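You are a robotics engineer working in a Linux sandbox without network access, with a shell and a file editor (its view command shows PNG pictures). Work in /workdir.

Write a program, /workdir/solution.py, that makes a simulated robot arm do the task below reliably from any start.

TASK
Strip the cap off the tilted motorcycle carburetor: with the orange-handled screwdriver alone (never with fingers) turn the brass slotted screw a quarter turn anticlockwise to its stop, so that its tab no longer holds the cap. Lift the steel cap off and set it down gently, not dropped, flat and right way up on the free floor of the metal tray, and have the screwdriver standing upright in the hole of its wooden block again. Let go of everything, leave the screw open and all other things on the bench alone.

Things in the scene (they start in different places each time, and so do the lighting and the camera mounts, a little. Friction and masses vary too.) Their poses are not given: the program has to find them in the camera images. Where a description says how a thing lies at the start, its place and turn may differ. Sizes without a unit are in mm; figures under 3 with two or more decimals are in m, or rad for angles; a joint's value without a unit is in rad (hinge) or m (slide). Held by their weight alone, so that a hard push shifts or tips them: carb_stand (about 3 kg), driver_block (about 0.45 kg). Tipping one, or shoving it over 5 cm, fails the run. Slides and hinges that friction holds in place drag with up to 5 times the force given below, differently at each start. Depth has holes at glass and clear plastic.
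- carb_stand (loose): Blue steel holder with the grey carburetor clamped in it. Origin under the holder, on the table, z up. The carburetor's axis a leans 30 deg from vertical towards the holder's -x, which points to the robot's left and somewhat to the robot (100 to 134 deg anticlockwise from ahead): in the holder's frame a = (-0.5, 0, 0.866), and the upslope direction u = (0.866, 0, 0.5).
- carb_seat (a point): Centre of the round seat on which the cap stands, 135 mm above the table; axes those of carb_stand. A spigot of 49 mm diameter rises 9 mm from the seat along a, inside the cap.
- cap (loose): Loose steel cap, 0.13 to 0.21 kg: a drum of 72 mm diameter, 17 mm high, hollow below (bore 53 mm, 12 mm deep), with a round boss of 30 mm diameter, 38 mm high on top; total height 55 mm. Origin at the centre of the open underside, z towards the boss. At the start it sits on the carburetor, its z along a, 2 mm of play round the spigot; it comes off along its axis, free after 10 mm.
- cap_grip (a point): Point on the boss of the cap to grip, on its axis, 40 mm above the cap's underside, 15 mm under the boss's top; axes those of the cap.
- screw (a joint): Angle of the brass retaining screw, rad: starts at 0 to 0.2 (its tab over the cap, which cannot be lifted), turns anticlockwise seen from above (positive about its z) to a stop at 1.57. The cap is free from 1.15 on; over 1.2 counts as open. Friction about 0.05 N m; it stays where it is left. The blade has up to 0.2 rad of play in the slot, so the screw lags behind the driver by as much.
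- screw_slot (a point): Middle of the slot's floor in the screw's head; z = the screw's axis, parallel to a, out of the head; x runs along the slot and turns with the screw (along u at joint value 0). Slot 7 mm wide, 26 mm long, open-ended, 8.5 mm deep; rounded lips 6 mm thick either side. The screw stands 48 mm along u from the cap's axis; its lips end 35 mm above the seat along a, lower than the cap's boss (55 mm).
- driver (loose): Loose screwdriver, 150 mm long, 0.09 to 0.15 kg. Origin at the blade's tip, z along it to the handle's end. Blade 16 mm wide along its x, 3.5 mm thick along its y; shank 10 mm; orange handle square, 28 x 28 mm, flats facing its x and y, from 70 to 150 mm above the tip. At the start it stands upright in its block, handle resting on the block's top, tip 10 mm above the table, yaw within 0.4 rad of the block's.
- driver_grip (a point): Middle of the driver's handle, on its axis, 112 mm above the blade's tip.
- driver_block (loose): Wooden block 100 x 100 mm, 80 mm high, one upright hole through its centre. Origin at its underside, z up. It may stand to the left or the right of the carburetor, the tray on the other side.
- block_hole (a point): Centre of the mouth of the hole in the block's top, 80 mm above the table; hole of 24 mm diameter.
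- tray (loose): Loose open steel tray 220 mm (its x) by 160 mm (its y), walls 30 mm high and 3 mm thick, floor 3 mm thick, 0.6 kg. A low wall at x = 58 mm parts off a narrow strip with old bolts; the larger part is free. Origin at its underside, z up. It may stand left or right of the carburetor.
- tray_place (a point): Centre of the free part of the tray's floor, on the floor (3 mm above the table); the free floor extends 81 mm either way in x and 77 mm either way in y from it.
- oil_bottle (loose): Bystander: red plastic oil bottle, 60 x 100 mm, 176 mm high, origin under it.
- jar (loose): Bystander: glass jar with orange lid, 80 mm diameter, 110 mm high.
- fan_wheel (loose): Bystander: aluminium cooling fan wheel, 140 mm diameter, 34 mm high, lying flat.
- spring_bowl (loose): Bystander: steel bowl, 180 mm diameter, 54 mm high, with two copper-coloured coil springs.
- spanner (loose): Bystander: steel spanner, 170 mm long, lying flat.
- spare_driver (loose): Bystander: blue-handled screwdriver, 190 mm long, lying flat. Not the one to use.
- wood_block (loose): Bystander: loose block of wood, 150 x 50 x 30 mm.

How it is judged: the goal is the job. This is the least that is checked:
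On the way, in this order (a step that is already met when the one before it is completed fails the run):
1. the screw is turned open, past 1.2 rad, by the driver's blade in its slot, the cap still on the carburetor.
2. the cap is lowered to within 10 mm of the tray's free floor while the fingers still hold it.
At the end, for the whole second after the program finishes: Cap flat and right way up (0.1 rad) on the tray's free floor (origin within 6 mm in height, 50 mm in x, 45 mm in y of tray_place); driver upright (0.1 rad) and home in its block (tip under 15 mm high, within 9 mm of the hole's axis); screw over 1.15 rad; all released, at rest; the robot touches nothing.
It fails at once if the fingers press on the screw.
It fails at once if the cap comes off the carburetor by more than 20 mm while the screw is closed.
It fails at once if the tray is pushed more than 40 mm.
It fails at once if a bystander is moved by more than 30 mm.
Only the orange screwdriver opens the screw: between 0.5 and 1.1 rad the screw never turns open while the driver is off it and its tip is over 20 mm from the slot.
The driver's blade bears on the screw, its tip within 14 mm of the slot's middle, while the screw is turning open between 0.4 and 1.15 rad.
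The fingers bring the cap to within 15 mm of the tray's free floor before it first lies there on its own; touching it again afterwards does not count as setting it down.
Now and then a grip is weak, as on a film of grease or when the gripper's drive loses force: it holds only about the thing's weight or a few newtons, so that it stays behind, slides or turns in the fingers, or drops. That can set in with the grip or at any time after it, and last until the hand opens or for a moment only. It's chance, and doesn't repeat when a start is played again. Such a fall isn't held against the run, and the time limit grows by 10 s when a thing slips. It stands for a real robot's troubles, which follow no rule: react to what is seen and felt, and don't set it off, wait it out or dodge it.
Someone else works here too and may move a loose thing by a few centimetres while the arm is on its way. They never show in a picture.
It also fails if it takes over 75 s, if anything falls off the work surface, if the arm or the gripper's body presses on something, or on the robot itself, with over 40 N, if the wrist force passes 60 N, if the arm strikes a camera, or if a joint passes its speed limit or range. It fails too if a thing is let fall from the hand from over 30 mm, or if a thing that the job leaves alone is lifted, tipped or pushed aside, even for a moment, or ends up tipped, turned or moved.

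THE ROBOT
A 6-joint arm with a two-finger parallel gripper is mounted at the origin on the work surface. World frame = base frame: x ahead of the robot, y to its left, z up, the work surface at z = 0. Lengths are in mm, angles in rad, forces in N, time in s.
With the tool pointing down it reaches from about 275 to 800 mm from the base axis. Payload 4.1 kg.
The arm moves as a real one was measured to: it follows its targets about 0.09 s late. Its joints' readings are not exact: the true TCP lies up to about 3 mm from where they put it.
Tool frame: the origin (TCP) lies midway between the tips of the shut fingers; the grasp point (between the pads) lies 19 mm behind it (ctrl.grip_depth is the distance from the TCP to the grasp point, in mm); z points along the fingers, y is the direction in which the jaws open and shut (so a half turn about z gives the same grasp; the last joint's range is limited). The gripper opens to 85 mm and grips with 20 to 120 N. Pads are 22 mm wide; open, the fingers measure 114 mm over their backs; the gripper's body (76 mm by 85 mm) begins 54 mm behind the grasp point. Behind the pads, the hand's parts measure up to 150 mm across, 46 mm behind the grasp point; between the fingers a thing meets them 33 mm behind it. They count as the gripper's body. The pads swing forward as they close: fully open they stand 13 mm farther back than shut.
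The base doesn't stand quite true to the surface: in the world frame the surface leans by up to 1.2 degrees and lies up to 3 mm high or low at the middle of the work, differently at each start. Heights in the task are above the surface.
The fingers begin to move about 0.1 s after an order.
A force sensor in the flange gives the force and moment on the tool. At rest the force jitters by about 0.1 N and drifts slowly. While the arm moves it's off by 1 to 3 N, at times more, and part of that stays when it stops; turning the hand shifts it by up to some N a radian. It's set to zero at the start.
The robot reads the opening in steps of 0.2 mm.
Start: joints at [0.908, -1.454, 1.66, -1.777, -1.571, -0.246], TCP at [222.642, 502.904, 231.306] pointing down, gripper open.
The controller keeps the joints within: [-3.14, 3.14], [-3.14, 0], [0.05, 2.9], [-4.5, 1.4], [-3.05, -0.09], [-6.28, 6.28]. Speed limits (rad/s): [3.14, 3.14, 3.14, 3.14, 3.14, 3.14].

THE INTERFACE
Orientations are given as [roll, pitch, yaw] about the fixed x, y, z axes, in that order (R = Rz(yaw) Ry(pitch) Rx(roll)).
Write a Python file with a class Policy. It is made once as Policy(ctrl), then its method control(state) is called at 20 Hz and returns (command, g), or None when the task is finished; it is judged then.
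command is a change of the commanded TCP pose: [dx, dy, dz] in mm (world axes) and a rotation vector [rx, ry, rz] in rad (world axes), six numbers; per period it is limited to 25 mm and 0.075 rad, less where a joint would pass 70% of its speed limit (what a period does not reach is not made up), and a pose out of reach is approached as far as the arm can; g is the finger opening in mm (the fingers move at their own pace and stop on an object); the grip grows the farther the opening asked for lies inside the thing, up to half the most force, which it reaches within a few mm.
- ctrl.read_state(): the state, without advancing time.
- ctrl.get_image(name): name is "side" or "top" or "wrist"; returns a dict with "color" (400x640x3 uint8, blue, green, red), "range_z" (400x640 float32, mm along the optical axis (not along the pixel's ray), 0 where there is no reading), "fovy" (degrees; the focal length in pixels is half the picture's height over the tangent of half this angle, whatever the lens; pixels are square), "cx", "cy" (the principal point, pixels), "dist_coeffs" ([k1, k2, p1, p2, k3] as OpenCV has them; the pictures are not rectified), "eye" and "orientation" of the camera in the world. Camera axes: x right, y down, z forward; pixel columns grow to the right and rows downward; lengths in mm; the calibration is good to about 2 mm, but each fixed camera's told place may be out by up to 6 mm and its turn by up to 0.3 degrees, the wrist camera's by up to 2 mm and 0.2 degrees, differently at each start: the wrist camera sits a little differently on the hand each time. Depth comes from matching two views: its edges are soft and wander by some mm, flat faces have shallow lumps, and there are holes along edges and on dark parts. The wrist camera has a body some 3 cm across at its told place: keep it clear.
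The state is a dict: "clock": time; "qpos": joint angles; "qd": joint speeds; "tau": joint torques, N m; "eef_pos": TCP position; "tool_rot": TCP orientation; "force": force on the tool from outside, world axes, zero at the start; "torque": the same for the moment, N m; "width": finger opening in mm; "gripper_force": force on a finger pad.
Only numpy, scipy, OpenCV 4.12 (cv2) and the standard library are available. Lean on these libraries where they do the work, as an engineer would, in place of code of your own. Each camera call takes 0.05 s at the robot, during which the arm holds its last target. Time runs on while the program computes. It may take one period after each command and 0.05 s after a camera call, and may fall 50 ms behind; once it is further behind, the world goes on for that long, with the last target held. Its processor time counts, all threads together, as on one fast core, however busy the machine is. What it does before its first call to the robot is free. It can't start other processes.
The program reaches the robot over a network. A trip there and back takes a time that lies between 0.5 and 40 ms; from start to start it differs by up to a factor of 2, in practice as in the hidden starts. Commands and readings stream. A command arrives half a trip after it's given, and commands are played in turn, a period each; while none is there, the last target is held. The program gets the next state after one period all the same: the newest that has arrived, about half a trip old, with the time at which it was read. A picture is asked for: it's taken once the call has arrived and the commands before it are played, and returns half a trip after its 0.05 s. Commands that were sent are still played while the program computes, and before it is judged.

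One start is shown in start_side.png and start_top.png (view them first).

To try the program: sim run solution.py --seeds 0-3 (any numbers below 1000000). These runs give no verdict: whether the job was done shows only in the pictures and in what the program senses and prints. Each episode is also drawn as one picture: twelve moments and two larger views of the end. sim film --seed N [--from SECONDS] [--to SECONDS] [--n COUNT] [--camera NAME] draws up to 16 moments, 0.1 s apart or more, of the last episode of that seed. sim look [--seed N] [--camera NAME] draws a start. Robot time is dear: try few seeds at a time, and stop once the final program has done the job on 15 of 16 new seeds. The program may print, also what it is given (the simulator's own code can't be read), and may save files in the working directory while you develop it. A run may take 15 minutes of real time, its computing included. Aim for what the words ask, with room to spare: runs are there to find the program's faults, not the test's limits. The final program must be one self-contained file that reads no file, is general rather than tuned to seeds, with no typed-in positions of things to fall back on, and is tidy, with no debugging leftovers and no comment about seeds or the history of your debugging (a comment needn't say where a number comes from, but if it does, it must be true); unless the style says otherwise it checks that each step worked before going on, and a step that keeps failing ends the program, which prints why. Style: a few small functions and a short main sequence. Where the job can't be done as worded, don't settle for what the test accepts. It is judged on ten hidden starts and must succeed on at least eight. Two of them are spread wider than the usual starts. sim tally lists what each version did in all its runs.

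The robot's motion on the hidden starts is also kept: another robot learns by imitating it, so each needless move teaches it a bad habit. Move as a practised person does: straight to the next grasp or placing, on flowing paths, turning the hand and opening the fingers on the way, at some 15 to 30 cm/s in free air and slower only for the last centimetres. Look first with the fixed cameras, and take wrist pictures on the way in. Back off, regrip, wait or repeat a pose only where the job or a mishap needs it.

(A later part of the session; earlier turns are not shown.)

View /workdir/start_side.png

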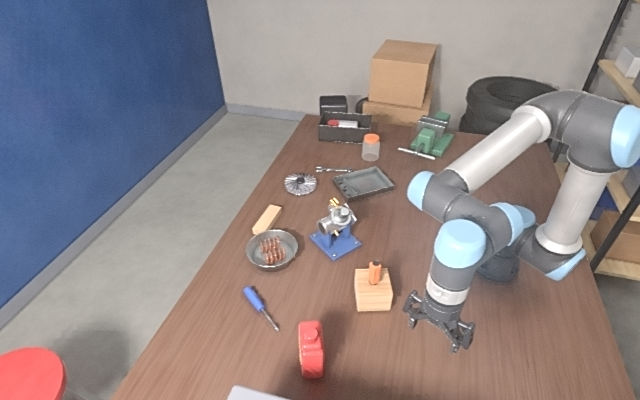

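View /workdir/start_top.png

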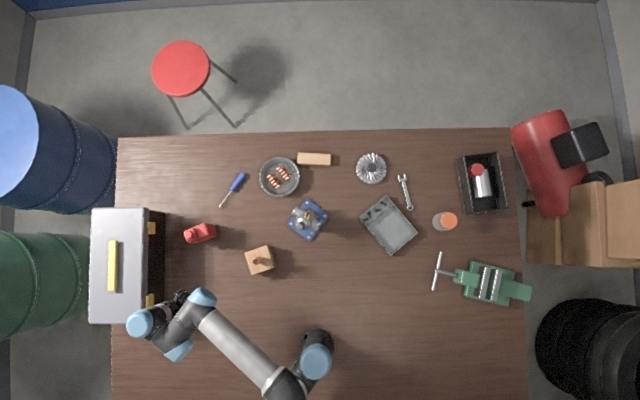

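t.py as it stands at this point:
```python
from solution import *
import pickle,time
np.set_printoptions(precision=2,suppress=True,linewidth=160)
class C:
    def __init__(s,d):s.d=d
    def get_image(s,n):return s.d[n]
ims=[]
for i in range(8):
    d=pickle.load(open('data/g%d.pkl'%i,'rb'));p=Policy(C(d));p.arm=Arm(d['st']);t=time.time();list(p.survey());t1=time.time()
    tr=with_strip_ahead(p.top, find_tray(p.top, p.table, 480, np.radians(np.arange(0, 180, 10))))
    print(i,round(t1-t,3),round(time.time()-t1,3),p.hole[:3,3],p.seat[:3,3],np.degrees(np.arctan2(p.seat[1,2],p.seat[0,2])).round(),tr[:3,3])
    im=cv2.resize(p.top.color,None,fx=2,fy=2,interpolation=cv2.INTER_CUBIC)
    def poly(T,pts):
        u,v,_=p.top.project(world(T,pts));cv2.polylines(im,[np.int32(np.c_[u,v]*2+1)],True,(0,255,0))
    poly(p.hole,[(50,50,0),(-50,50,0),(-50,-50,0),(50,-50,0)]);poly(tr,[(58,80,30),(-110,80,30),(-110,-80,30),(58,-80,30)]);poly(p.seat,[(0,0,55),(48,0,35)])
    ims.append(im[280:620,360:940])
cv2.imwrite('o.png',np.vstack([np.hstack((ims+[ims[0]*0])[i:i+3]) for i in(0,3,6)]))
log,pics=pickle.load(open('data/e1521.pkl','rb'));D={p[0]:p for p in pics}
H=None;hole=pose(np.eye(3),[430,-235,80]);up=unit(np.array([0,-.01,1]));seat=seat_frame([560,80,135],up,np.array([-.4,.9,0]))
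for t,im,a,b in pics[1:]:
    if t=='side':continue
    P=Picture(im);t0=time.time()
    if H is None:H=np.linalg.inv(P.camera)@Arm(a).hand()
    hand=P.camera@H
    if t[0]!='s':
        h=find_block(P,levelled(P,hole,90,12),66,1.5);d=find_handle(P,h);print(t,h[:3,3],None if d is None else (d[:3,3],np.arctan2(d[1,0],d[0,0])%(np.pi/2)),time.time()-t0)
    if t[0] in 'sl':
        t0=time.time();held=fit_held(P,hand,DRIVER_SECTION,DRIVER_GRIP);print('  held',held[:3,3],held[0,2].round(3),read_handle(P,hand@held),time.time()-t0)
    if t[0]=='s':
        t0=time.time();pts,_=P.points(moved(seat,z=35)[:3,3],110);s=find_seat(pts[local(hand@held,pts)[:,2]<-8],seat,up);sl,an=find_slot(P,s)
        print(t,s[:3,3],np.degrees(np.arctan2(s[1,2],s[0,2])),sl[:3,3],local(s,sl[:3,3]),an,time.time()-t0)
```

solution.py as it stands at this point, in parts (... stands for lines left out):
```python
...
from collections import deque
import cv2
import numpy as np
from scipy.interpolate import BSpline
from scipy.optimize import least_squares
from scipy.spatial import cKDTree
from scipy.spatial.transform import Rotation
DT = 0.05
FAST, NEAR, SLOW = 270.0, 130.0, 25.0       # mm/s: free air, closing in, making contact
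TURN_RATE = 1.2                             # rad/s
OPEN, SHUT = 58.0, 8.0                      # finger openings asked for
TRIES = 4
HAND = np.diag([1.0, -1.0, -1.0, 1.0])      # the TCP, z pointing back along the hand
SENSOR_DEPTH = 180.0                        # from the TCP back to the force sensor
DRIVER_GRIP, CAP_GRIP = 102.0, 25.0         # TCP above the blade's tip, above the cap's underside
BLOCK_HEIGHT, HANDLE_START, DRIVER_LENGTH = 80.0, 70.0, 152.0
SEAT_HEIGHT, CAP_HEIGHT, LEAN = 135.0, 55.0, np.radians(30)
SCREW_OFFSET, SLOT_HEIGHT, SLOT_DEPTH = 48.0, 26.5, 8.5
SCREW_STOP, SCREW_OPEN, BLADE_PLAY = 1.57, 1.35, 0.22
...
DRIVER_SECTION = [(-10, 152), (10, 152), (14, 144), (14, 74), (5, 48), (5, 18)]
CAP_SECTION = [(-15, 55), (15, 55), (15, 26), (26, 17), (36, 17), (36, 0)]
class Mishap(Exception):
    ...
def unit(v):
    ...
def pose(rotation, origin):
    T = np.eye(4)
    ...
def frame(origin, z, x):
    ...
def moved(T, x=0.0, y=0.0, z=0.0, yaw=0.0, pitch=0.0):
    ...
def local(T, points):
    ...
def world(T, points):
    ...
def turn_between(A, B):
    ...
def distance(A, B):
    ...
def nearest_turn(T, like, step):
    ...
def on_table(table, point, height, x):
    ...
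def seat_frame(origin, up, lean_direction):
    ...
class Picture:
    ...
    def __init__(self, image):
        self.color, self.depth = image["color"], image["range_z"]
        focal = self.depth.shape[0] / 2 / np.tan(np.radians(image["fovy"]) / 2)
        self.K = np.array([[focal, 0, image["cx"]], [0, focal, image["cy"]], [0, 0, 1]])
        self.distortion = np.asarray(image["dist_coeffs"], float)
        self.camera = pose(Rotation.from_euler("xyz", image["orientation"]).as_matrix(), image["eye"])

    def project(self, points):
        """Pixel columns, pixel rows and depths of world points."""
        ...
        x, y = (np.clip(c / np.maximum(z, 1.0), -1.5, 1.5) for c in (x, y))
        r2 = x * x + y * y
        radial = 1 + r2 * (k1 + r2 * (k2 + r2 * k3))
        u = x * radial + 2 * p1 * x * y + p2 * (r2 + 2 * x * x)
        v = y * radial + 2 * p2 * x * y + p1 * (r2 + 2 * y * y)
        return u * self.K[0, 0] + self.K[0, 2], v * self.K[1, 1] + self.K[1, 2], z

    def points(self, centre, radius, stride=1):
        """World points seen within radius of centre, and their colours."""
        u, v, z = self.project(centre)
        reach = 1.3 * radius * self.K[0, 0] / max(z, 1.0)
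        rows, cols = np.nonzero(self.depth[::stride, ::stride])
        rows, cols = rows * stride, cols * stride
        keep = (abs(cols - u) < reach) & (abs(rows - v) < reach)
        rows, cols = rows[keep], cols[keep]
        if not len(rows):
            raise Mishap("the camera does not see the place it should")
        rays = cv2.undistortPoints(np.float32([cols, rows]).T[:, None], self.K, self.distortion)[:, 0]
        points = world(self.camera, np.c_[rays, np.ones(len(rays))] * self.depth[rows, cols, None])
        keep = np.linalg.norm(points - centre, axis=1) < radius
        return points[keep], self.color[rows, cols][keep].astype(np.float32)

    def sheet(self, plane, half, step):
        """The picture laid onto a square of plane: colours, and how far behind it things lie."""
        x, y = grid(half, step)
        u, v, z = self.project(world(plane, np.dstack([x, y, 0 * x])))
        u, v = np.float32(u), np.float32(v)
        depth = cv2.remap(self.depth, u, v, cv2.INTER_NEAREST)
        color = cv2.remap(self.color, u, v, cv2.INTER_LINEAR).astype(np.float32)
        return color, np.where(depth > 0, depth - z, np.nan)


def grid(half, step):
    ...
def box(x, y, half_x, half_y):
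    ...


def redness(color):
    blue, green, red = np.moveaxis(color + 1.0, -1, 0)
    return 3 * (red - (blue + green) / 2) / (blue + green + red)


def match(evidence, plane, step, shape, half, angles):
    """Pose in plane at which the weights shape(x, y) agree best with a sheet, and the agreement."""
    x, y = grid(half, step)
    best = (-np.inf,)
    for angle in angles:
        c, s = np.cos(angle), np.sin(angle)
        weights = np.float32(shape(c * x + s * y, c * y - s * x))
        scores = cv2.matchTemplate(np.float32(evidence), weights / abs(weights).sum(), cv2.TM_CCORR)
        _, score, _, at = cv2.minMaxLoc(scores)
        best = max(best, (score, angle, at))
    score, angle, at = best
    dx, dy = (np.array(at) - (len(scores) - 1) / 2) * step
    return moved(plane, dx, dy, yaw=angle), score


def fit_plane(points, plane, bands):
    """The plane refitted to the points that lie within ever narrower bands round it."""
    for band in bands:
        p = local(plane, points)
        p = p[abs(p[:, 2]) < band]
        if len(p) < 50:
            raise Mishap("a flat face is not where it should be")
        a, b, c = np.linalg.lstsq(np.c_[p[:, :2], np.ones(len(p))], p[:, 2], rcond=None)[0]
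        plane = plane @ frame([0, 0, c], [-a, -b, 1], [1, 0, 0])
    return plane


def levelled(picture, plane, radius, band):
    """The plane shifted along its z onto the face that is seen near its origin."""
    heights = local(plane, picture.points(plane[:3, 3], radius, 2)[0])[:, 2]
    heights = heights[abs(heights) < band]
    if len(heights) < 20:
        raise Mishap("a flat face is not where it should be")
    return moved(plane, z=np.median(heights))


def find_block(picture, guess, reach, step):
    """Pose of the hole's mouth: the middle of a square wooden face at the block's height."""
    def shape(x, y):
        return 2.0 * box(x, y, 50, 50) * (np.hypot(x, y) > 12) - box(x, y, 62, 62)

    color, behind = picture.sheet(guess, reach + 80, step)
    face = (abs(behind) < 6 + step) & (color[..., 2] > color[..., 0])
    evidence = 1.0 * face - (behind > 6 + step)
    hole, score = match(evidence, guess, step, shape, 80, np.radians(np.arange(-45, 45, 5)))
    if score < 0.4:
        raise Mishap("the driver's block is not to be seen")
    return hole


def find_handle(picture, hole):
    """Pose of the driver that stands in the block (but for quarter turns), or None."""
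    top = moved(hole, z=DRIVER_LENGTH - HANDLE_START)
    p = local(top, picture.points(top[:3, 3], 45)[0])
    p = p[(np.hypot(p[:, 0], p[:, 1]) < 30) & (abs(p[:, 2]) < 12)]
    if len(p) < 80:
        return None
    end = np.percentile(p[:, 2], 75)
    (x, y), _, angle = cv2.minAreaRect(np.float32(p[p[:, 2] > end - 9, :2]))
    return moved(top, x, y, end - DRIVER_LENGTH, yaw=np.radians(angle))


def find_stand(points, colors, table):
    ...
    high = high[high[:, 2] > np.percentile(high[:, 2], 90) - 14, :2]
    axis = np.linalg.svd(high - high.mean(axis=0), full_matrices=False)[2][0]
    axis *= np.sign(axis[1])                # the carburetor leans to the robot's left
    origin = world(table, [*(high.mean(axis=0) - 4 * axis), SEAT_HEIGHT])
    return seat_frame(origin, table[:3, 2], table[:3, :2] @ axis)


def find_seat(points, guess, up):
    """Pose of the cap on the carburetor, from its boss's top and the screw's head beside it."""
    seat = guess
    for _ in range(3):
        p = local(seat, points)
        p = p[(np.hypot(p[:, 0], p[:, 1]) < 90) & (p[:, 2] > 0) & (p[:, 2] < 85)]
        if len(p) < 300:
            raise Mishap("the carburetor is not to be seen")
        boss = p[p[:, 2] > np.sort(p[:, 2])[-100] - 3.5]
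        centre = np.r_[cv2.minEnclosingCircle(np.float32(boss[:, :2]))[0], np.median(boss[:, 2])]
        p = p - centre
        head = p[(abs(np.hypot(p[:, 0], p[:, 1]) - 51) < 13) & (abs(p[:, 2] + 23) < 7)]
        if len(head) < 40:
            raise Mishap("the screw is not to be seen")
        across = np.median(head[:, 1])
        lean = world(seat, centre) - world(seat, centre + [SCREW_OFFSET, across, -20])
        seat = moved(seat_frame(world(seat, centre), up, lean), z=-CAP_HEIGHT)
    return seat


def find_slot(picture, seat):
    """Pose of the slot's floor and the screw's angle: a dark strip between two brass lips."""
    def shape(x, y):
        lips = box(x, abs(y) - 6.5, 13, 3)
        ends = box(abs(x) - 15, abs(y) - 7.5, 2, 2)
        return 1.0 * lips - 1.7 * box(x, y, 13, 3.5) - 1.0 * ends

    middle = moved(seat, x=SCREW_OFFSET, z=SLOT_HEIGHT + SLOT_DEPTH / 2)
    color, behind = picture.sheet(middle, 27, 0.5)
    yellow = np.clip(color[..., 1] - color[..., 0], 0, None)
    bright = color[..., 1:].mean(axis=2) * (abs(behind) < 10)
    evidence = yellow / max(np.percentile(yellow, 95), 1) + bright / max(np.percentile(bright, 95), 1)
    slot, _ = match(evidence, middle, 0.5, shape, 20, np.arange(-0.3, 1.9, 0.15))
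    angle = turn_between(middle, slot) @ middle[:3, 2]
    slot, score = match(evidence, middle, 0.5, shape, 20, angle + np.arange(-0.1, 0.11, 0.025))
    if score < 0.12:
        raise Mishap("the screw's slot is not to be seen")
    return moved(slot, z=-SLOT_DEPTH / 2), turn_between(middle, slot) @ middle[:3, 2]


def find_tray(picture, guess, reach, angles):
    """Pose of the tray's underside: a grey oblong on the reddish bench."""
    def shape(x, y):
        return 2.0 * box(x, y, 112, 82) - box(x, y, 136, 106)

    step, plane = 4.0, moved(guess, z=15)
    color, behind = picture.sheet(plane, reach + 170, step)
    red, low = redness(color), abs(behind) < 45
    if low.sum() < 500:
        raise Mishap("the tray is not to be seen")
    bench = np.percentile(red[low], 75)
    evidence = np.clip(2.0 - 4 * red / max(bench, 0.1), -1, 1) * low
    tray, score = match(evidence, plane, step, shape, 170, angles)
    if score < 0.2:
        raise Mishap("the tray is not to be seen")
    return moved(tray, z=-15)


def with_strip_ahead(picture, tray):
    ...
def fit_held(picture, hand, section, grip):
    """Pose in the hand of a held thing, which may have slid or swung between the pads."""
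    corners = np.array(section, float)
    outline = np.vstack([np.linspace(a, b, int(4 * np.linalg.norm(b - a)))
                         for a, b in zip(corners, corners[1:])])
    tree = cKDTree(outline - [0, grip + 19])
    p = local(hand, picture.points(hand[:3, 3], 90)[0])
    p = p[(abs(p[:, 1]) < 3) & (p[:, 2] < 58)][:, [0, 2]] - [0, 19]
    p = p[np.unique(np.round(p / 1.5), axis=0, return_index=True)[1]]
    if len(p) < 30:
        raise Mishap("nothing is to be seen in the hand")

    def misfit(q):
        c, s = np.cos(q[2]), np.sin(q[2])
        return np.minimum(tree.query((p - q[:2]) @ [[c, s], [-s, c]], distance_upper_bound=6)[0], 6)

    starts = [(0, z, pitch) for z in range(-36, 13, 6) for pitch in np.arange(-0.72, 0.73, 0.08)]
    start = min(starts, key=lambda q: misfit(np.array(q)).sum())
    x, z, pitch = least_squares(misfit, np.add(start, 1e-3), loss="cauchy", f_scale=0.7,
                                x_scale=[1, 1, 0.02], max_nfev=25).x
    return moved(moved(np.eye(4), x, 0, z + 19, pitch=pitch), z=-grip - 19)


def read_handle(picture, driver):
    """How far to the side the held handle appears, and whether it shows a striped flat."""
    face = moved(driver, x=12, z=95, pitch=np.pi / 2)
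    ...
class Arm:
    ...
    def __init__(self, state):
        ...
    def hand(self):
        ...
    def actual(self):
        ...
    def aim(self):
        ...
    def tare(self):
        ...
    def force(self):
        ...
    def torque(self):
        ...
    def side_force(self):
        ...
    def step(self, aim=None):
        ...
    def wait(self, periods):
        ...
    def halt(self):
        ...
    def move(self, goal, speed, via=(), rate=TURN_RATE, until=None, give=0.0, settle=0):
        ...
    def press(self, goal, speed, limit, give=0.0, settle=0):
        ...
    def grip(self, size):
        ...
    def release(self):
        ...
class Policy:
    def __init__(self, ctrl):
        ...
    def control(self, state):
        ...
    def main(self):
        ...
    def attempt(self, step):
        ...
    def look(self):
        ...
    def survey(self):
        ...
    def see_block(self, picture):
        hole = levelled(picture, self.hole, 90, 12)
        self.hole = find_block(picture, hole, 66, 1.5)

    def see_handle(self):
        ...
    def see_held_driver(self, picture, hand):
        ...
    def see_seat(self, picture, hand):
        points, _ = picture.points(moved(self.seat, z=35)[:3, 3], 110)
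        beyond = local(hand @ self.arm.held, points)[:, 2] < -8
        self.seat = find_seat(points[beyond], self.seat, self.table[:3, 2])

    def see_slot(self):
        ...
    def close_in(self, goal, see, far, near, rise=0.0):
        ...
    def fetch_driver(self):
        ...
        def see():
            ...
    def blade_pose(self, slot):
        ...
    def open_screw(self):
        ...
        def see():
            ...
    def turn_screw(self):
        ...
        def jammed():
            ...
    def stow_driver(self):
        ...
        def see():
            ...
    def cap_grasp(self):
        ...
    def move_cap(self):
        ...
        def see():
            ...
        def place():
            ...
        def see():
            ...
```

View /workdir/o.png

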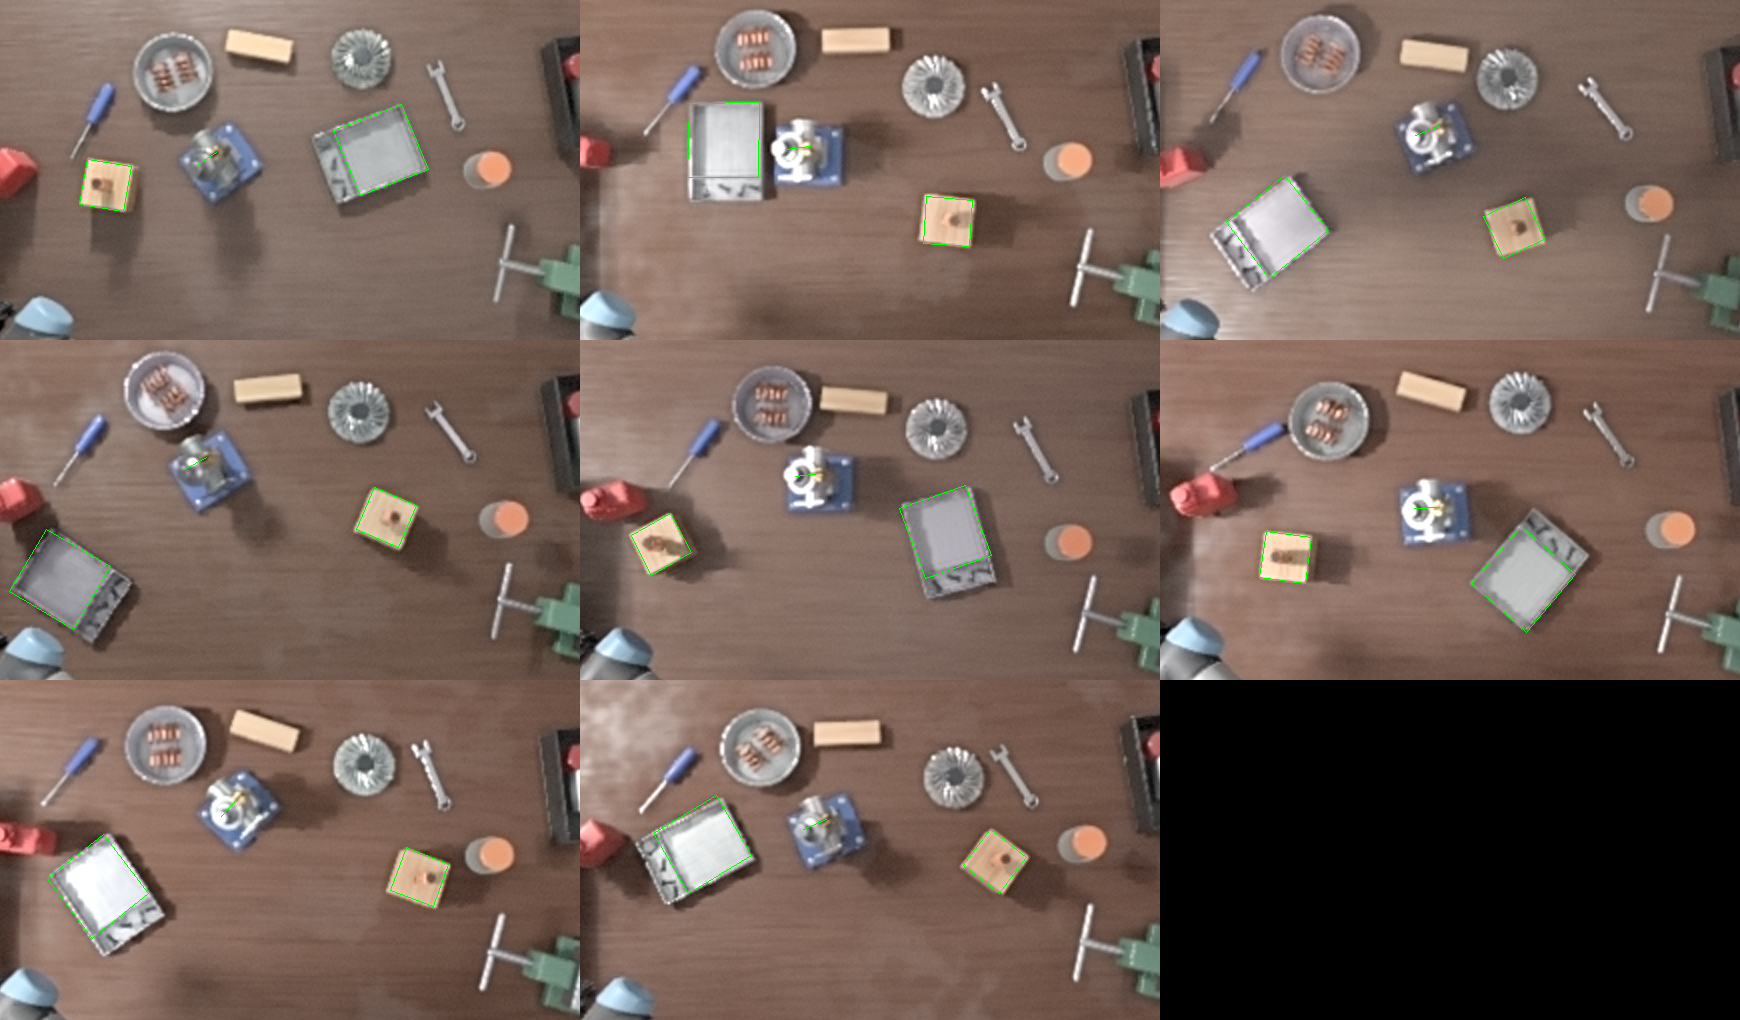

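```bash
cd /workdir; python3 - <<'E'
s=open('solution.py').read()
a=s.index("    def points(self");b=s.index("    def sheet(")
s=s[:a]+'''    def points(self, centre, radius, stride=1):
        """World points seen within radius of centre, and their colours; smeared edges left out."""
        u, v, z = self.project(centre)
        reach = 1.3 * radius * self.K[0, 0] / max(z, 1.0)
        top, bottom, left, right = (max(int(c), 0) for c in (v - reach, v + reach, u - reach, u + reach))
        window = np.s_[top:bottom:stride, left:right:stride]
        rows, cols = np.nonzero(self.smooth[window] & (abs(self.depth[window] - z) < radius))
        rows, cols = top + rows * stride, left + cols * stride
        if not len(rows):
            raise Mishap("the camera sees nothing where something should be")
        rays = cv2.undistortPoints(np.float32([cols, rows]).T[:, None], self.K, self.distortion)[:, 0]
        points = world(self.camera, np.c_[rays, np.ones(len(rays))] * self.depth[rows, cols, None])
        keep = np.linalg.norm(points - centre, axis=1) < radius
        return points[keep], self.color[rows[keep], cols[keep]].astype(np.float32)

'''+s[b:]
s=s.replace('''image["eye"])

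''','''image["eye"])
        self.smooth = (self.depth > 0) & (cv2.dilate(self.depth, None) < 1.02 * self.depth)

''',1)
a=s.index("def match(");b=s.index("def fit_plane")
s=s[:a]+'''def match(evidence, plane, step, weights, angles):
    """Pose in plane at which a pattern of weights agrees best with a sheet, and the agreement."""
    evidence, weights = np.float32(evidence), np.float32(weights / abs(weights).sum())
    middle = (len(weights) - 1) / 2
    best = (-np.inf,)
    for angle in angles:
        turn = cv2.getRotationMatrix2D((middle, middle), -np.degrees(angle), 1)
        scores = cv2.matchTemplate(evidence, cv2.warpAffine(weights, turn, weights.shape), cv2.TM_CCORR)
        _, score, _, at = cv2.minMaxLoc(scores)
        best = max(best, (score, angle, at))
    score, angle, at = best
    dx, dy = (np.array(at) - (len(scores) - 1) / 2) * step
    return moved(plane, dx, dy, yaw=angle), score


'''+s[b:]
a=s.index("def find_block(");b=s.index("def find_handle")
s=s[:a]+'''def find_block(picture, guess, reach, step, angles):
    """Pose of the hole's mouth: the middle of a square wooden face at the block's height."""
    color, behind = picture.sheet(guess, reach + 80, step)
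    face = (abs(behind) < 5 + step) & (color[..., 2] > color[..., 0])
    x, y = grid(80, step)
    weights = 2.0 * box(x, y, 50, 50) * (np.hypot(x, y) > 12) - box(x, y, 62, 62)
    hole, score = match(1.0 * face - (behind > 5 + step), guess, step, weights, angles)
    if score < 0.4:
        raise Mishap("the driver's block is not to be seen")
    return hole


'''+s[b:]
s=s.replace('''    def shape(x, y):
        lips = box(x, abs(y) - 6.5, 13, 3)
        ends = box(abs(x) - 15, abs(y) - 7.5, 2, 2)
        return 1.0 * lips - 1.7 * box(x, y, 13, 3.5) - 1.0 * ends

''','''    x, y = grid(20, 0.5)
    lips, past_lips = box(x, abs(y) - 6.5, 13, 2.5), box(abs(x) - 15.5, abs(y) - 7.5, 2, 2)
    weights = 1.0 * lips - 1.3 * box(x, y, 13, 3.25) - 1.0 * past_lips
''').replace("0.5, shape, 20,","0.5, weights,")
s=s.replace('''    def shape(x, y):
        return 2.0 * box(x, y, 112, 82) - box(x, y, 136, 106)

    step, plane = 4.0, moved(guess, z=15)
''','''    step, plane = 5.0, moved(guess, z=15)
    x, y = grid(170, step)
    weights = 2.0 * box(x, y, 112, 82) - box(x, y, 136, 106)
''').replace("step, shape, 170, angles","step, weights, angles")
s=s.replace("500, 5.0)","500, 5.0, np.radians(np.arange(-45, 45, 10)))")
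s=s.replace('''        hole = levelled(picture, self.hole, 90, 12)
        self.hole = find_block(picture, hole, 66, 1.5)
''','''        hole = levelled(picture, self.hole, 90, 12)
        hole = find_block(picture, hole, 70, 4.0, np.radians(np.arange(-40, 41, 8)))
        self.hole = find_block(picture, hole, 4, 1.0, np.radians([-3, 0, 3]))
''')
s=s.replace('''    def misfit(q):
        c, s = np.cos(q[2]), np.sin(q[2])
        return np.minimum(tree.query((p - q[:2]) @ [[c, s], [-s, c]], distance_upper_bound=6)[0], 6)

    starts = [(0, z, pitch) for z in range(-36, 13, 6) for pitch in np.arange(-0.72, 0.73, 0.08)]
    start = min(starts, key=lambda q: misfit(np.array(q)).sum())
    x, z, pitch = least_squares(misfit, np.add(start, 1e-3), loss="cauchy", f_scale=0.7,
                                x_scale=[1, 1, 0.02], max_nfev=25).x
''','''    def misfit(q, p=p[:, 0] + 1j * p[:, 1]):
        turned = (p - q[0] - 1j * q[1]) * np.exp(1j * q[2])
        gaps = tree.query(np.stack([turned.real, turned.imag], axis=-1), distance_upper_bound=5)[0]
        return np.minimum(gaps, 5)

    starts = np.array([(0.01, z, pitch) for z in range(-35, 14, 6) for pitch in np.arange(-0.7, 0.75, 0.08)])
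    start = starts[misfit(starts.T[..., None], p[::3, 0] + 1j * p[::3, 1]).sum(axis=1).argmin()]
    x, z, pitch = least_squares(misfit, start, loss="cauchy", f_scale=0.7, x_scale=[1, 1, 0.02],
                                ftol=1e-3, max_nfev=20).x
''').replace("picture.points(hand[:3, 3], 90)[0])\n    p = p[(abs(p[:, 1]) < 3) & (p[:, 2] < 58)][:, [0, 2]] - [0, 19]\n    p = p[np.unique(np.round(p / 1.5), axis=0, return_index=True)[1]]",
"picture.points(hand[:3, 3], 90, 2)[0])\n    p = p[(abs(p[:, 1]) < 3) & (p[:, 2] < 58)][:, [0, 2]] - [0, 19]\n    p = p[np.unique(np.round(p / 1.5), axis=0, return_index=True)[1]]")
s=s.replace('''        centre = np.r_[cv2.minEnclosingCircle(np.float32(boss[:, :2]))[0], np.median(boss[:, 2])]
''','''        boss = boss[np.linalg.norm(boss - np.median(boss, axis=0), axis=1) < 20]
        centre = boss.mean(axis=0) if len(boss) > 50 else np.full(3, np.nan)
''')
open('solution.py','w').write(s)
t=open('t.py').read()
t=t.replace("h=find_block(P,levelled(P,hole,90,12),66,1.5)","p.hole=hole;p.see_block(P);h=p.hole")
open('t.py','w').write(t)
E
OMP_NUM_THREADS=1 python3 t.py
```

```text
0 0.084 0.062 [506.13 354.75  81.04] [550.41 120.32 134.68] 124.0 [ 569.99 -235.     -1.73]
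1 0.053 0.043 [ 424.75 -236.15   76.31] [575.32  73.22 136.32] 97.0 [585.   259.97   4.08]
2 0.049 0.044 [ 420.97 -220.04   80.84] [614.59 -27.24 133.61] 110.0 [390.01 330.     1.5 ]
3 0.059 0.043 [ 504.94 -276.51   74.62] [615.72 125.62 137.56] 119.0 [365.   424.92   8.2 ]
4 0.048 0.041 [455.73 410.42  78.21] [600.92  76.86 133.68] 94.0 [ 470.  -230.     1.5]
5 0.048 0.043 [418.75 303.8   83.23] [526.81  -6.24 135.36] 99.0 [ 410.01 -229.95   -4.82]
6 0.049 0.042 [ 480.41 -370.03   79.98] [614.33  47.42 134.43] 140.0 [425.  330.    0.5]
7 0.092 0.041 [ 510.79 -334.52   81.9 ] [592.33  52.23 133.78] 112.0 [555.   344.99  -2.61]
b290 [ 424.73 -240.84   83.58] (array([ 424.5 , -239.97,   13.7 ]), np.float64(1.0751006883598484)) 0.09227156639099121
bmove [ 425.72 -240.98   83.52] (array([ 423.96, -240.88,   13.44]), np.float64(1.007874512962978)) 0.09165334701538086
b200 [ 424.73 -240.84   83.4 ] (array([ 425.3 , -239.21,   13.36]), np.float64(1.092492994490829)) 0.09325265884399414
pre [ 424.73 -240.84   83.03] (array([ 418.87, -243.94,   12.97]), np.float64(1.5368389006898926)) 0.10452032089233398
grip [ 424.73 -240.84   83.08] (array([ 423.65, -239.36,   13.42]), np.float64(0.7955074563163619)) 0.10818243026733398
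liftmove [ 424.73 -240.84   83.39] None 0.09329962730407715
  held [   0.6     0.   -101.02] -0.006 (np.float64(-0.25), np.True_) 0.024794340133666992
lift [ 424.87 -239.85   83.71] None 0.08884644508361816
  held [   1.1     0.   -101.13] -0.009 (np.float64(0.125), np.True_) 0.026288509368896484
  held [   0.53    0.   -101.13] -0.005 (np.float64(-1.0), np.True_) 0.025158405303955078
s90 [566.92  87.3  140.67] 88.47444522773543 [571.18  58.39 187.33] [48.   5.  26.5] -2.796872899576735e-17 0.1734006404876709
  held [   1.14    0.   -101.1 ] -0.011 (np.float64(-1.0), np.True_) 0.015995025634765625
smove [567.49  86.92 140.76] 89.65712790415466 [571.32  57.67 187.67] [48.5  4.  26.5] -2.786448805705588e-17 0.12157678604125977
  held [   1.05    0.   -101.22] -0.01 (np.float64(-1.125), np.True_) 0.013664960861206055
s45 [567.74  87.   140.69] 89.08496998653449 [571.78  57.28 187.85] [49.   4.5 26.5] 0.04999999999999996 0.12012004852294922
  held [   0.76    0.   -101.16] -0.008 (np.float64(-1.125), np.True_) 0.014779329299926758
Traceback (most recent call last):
  File "/workdir/t.py", line 30, in <module>
    t0=time.time();pts,_=P.points(moved(seat,z=35)[:3,3],110);s=find_seat(pts[local(hand@held,pts)[:,2]<-8],seat,up);sl,an=find_slot(P,s)
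                                                                                                                           ~~~~~~~~~^^^^^
  File "/workdir/solution.py", line 268, in find_slot
    raise Mishap("the screw's slot is not to be seen")
solution.Mishap: the screw's slot is not to be seen
```

```bash
cd /workdir; cat > t2.py <<'E'
from solution import *
import pickle,time
np.set_printoptions(precision=2,suppress=True,linewidth=160)
log,pics=pickle.load(open('data/e1521.pkl','rb'));D={p[0]:p for p in pics}
up=unit(np.array([0,-.01,1]));seat=seat_frame([567.7,87,140.7],up,np.array([0,.9,0]));cols=[]
for t in('s90','smove','s45','s22','sq'):
    P=Picture(D[t][1]);o=[]
    for T in(moved(seat,x=48,z=30.7),moved(seat,z=55)):
        c,b=P.sheet(T,30,.2);d=cv2.applyColorMap(np.uint8(np.clip(np.nan_to_num(b,nan=30)*6+100,0,255)),cv2.COLORMAP_TURBO)
        for i in(np.uint8(c),d):
            i[150,::3]=(255,0,255);i[::3,150]=(255,0,255);o.append(i)
    cols.append(np.vstack(o))
cv2.imwrite('o.png',np.hstack(cols))
E
python3 t2.py
```

View /workdir/o.png

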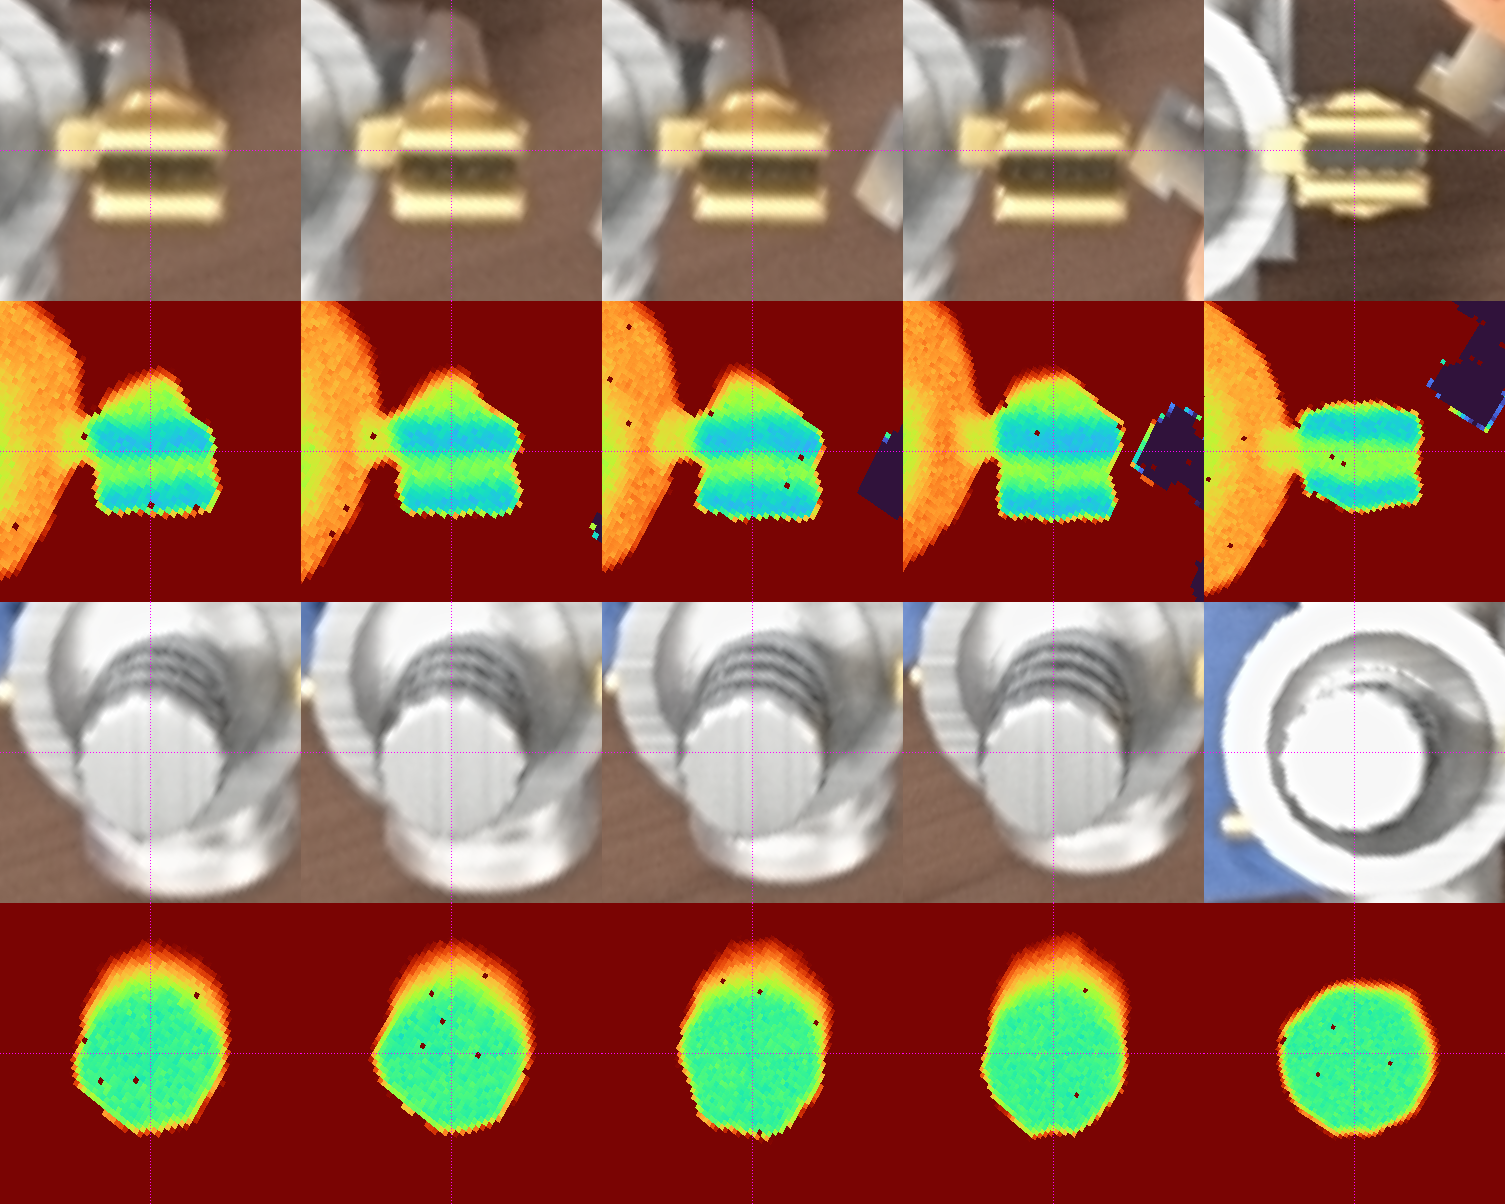

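```bash
cd /workdir; python3 - <<'E'
s=open('solution.py').read()
s=s.replace("1.02 * self.depth","1.06 * self.depth")
a=s.index("def find_seat(");b=s.index("def find_tray")
s=s[:a]+'''def find_boss(picture, guess, reach, step):
    """Pose of the top of the cap's boss: a 30 mm disc in the plane of guess."""
    _, behind = picture.sheet(guess, reach + 22, step)
    radius = np.hypot(*grid(22, step))
    evidence = 1.0 * (abs(behind) < 1.5 + step) - (behind > 1.5 + step)
    boss, score = match(evidence, guess, step, 2.0 * (radius < 15) - (radius < 21), [0])
    if score < 0.4:
        raise Mishap("the cap's boss is not to be seen")
    return boss


def find_seat(picture, points, guess, up):
    """Pose of the cap on the carburetor, from its boss's top and the screw's head beside it."""
    top = moved(guess, z=CAP_HEIGHT)
    for rough in (True, False):
        p = local(top, points)
        p = p[(np.hypot(p[:, 0], p[:, 1]) < (90 if rough else 11)) & (abs(p[:, 2]) < 35)]
        if len(p) < 40:
            raise Mishap("the carburetor is not to be seen")
        if rough:
            top = moved(top, *np.median(p[p[:, 2] > np.sort(p[:, 2])[-35] - 3], axis=0))
        else:
            top = find_boss(picture, moved(top, z=np.median(p[:, 2])), 6, 0.7)
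        p = local(top, points)
        head = p[(abs(np.hypot(p[:, 0], p[:, 1]) - 50) < 14) & (abs(p[:, 2] + 20) < 6) & (p[:, 0] > 20)]
        if len(head) < 12:
            raise Mishap("the screw is not to be seen")
        across = np.percentile(head[:, 1], [8, 92]).mean()
        top = seat_frame(top[:3, 3], up, top[:3, 3] - world(top, [SCREW_OFFSET, across, -20]))
    return moved(top, z=-CAP_HEIGHT)


def find_slot(picture, seat):
    """Pose of the slot's floor and the screw's angle: a dark strip between two brass lips."""
    sheen = SLOT_DEPTH - 2                  # the lips shine near their tops
    slot = start = moved(seat, x=SCREW_OFFSET, z=SLOT_HEIGHT + sheen)
    for reach, step, angles in ((8, 1.0, np.arange(-0.3, 1.9, 0.15)), (2, 0.4, np.arange(-0.09, 0.1, 0.03))):
        x, y = grid(19, step)
        lips, past_lips = box(x, abs(y) - 6.5, 13, 2.5), box(abs(x) - 15.5, abs(y) - 7.5, 2, 2)
        strip = box(x, y, 13, 3.3)
        weights = 1.0 * lips - past_lips - strip * (lips.sum() - past_lips.sum()) / strip.sum()
        color, behind = picture.sheet(slot, 19 + reach, step)
        yellow = np.clip(color[..., 1] - color[..., 0], 0, None)
        bright = color[..., 1:].mean(axis=2) * ~(abs(behind) > 12)
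        evidence = sum(c / max(np.percentile(c, 95), 1) for c in (yellow, bright))
        slot, score = match(evidence, slot, step, weights, angles)
    if score < 0.15:
        raise Mishap("the screw's slot is not to be seen")
    return moved(slot, z=-sheen), turn_between(start, slot) @ seat[:3, 2]


'''+s[b:]
s=s.replace("z=35)[:3, 3], 110)","z=35)[:3, 3], 110, 2)").replace("find_seat(points[beyond]","find_seat(picture, points[beyond]")
s=s.replace("[:, 2] < -8","[:, 2] < -3")
s=s.replace("picture.points(plane[:3, 3], radius, 2)","picture.points(plane[:3, 3], radius, 4)")
open('solution.py','w').write(s)
t=open('t.py').read()
t=t.replace("110);s=find_seat(pts","110,2);s=find_seat(P,pts").replace("<-8","<-3").replace("-.4,.9,0","-.25,.9,0")
open('t.py','w').write(t)
E
OMP_NUM_THREADS=1 python3 t.py | tail -n +9
```

```text
b290 [ 424.73 -240.84   83.52] (array([ 424.98, -240.34,   13.58]), np.float64(1.1241056487364511)) 0.06226015090942383
bmove [ 425.72 -240.98   83.42] (array([ 424.75, -241.27,   13.32]), np.float64(1.0378281510075356)) 0.061467885971069336
b200 [ 424.73 -240.84   83.43] (array([ 425.58, -241.01,   13.3 ]), np.float64(1.0263589814570002)) 0.06314730644226074
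pre [ 424.73 -240.84   83.01] (array([ 419.39, -246.69,   12.98]), np.float64(0.0935709971377747)) 0.06975889205932617
grip [ 424.73 -240.84   83.01] (array([ 422.38, -243.38,   13.59]), np.float64(1.0088625457273976)) 0.0730588436126709
liftmove [ 424.73 -240.84   83.38] None 0.061103105545043945
  held [   0.16    0.   -101.01] -0.002 (np.float64(-0.25), np.True_) 0.023139238357543945
lift [ 424.87 -239.85   83.69] None 0.0658712387084961
  held [   0.65    0.   -101.04] -0.005 (np.float64(0.125), np.True_) 0.015850067138671875
  held [   0.46    0.   -101.12] -0.004 (np.float64(-1.0), np.True_) 0.020407915115356445
s90 [568.54  87.8  140.39] 89.55018535137395 [570.3   56.56 188.43] [50.8  2.  26.5] 0.0 0.08055877685546875
  held [   0.9     0.   -101.05] -0.008 (np.float64(-1.0), np.True_) 0.01612544059753418
smove [568.79  87.76 140.28] 88.92872500856402 [570.24  56.85 188.12] [50.4  2.  26.5] 0.09000000000000001 0.0781717300415039
  held [   0.72    0.   -101.38] -0.007 (np.float64(-1.25), np.True_) 0.01679229736328125
s45 [568.7   88.31 140.1 ] 89.54174391886744 [570.45  56.37 188.53] [51.6  2.  26.5] 0.0 0.08040928840637207
  held [   0.27    0.   -101.14] -0.003 (np.float64(-1.125), np.True_) 0.017353534698486328
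Traceback (most recent call last):
  File "/workdir/t.py", line 30, in <module>
    t0=time.time();pts,_=P.points(moved(seat,z=35)[:3,3],110,2);s=find_seat(P,pts[local(hand@held,pts)[:,2]<-3],seat,up);sl,an=find_slot(P,s)
                                                                  ~~~~~~~~~^^^^^^^^^^^^^^^^^^^^^^^^^^^^^^^^^^^^^^^^^^^^^
  File "/workdir/solution.py", line 255, in find_seat
    top = find_boss(picture, moved(top, z=np.median(p[:, 2])), 6, 0.7)
  File "/workdir/solution.py", line 240, in find_boss
    raise Mishap("the cap's boss is not to be seen")
solution.Mishap: the cap's boss is not to be seen
```

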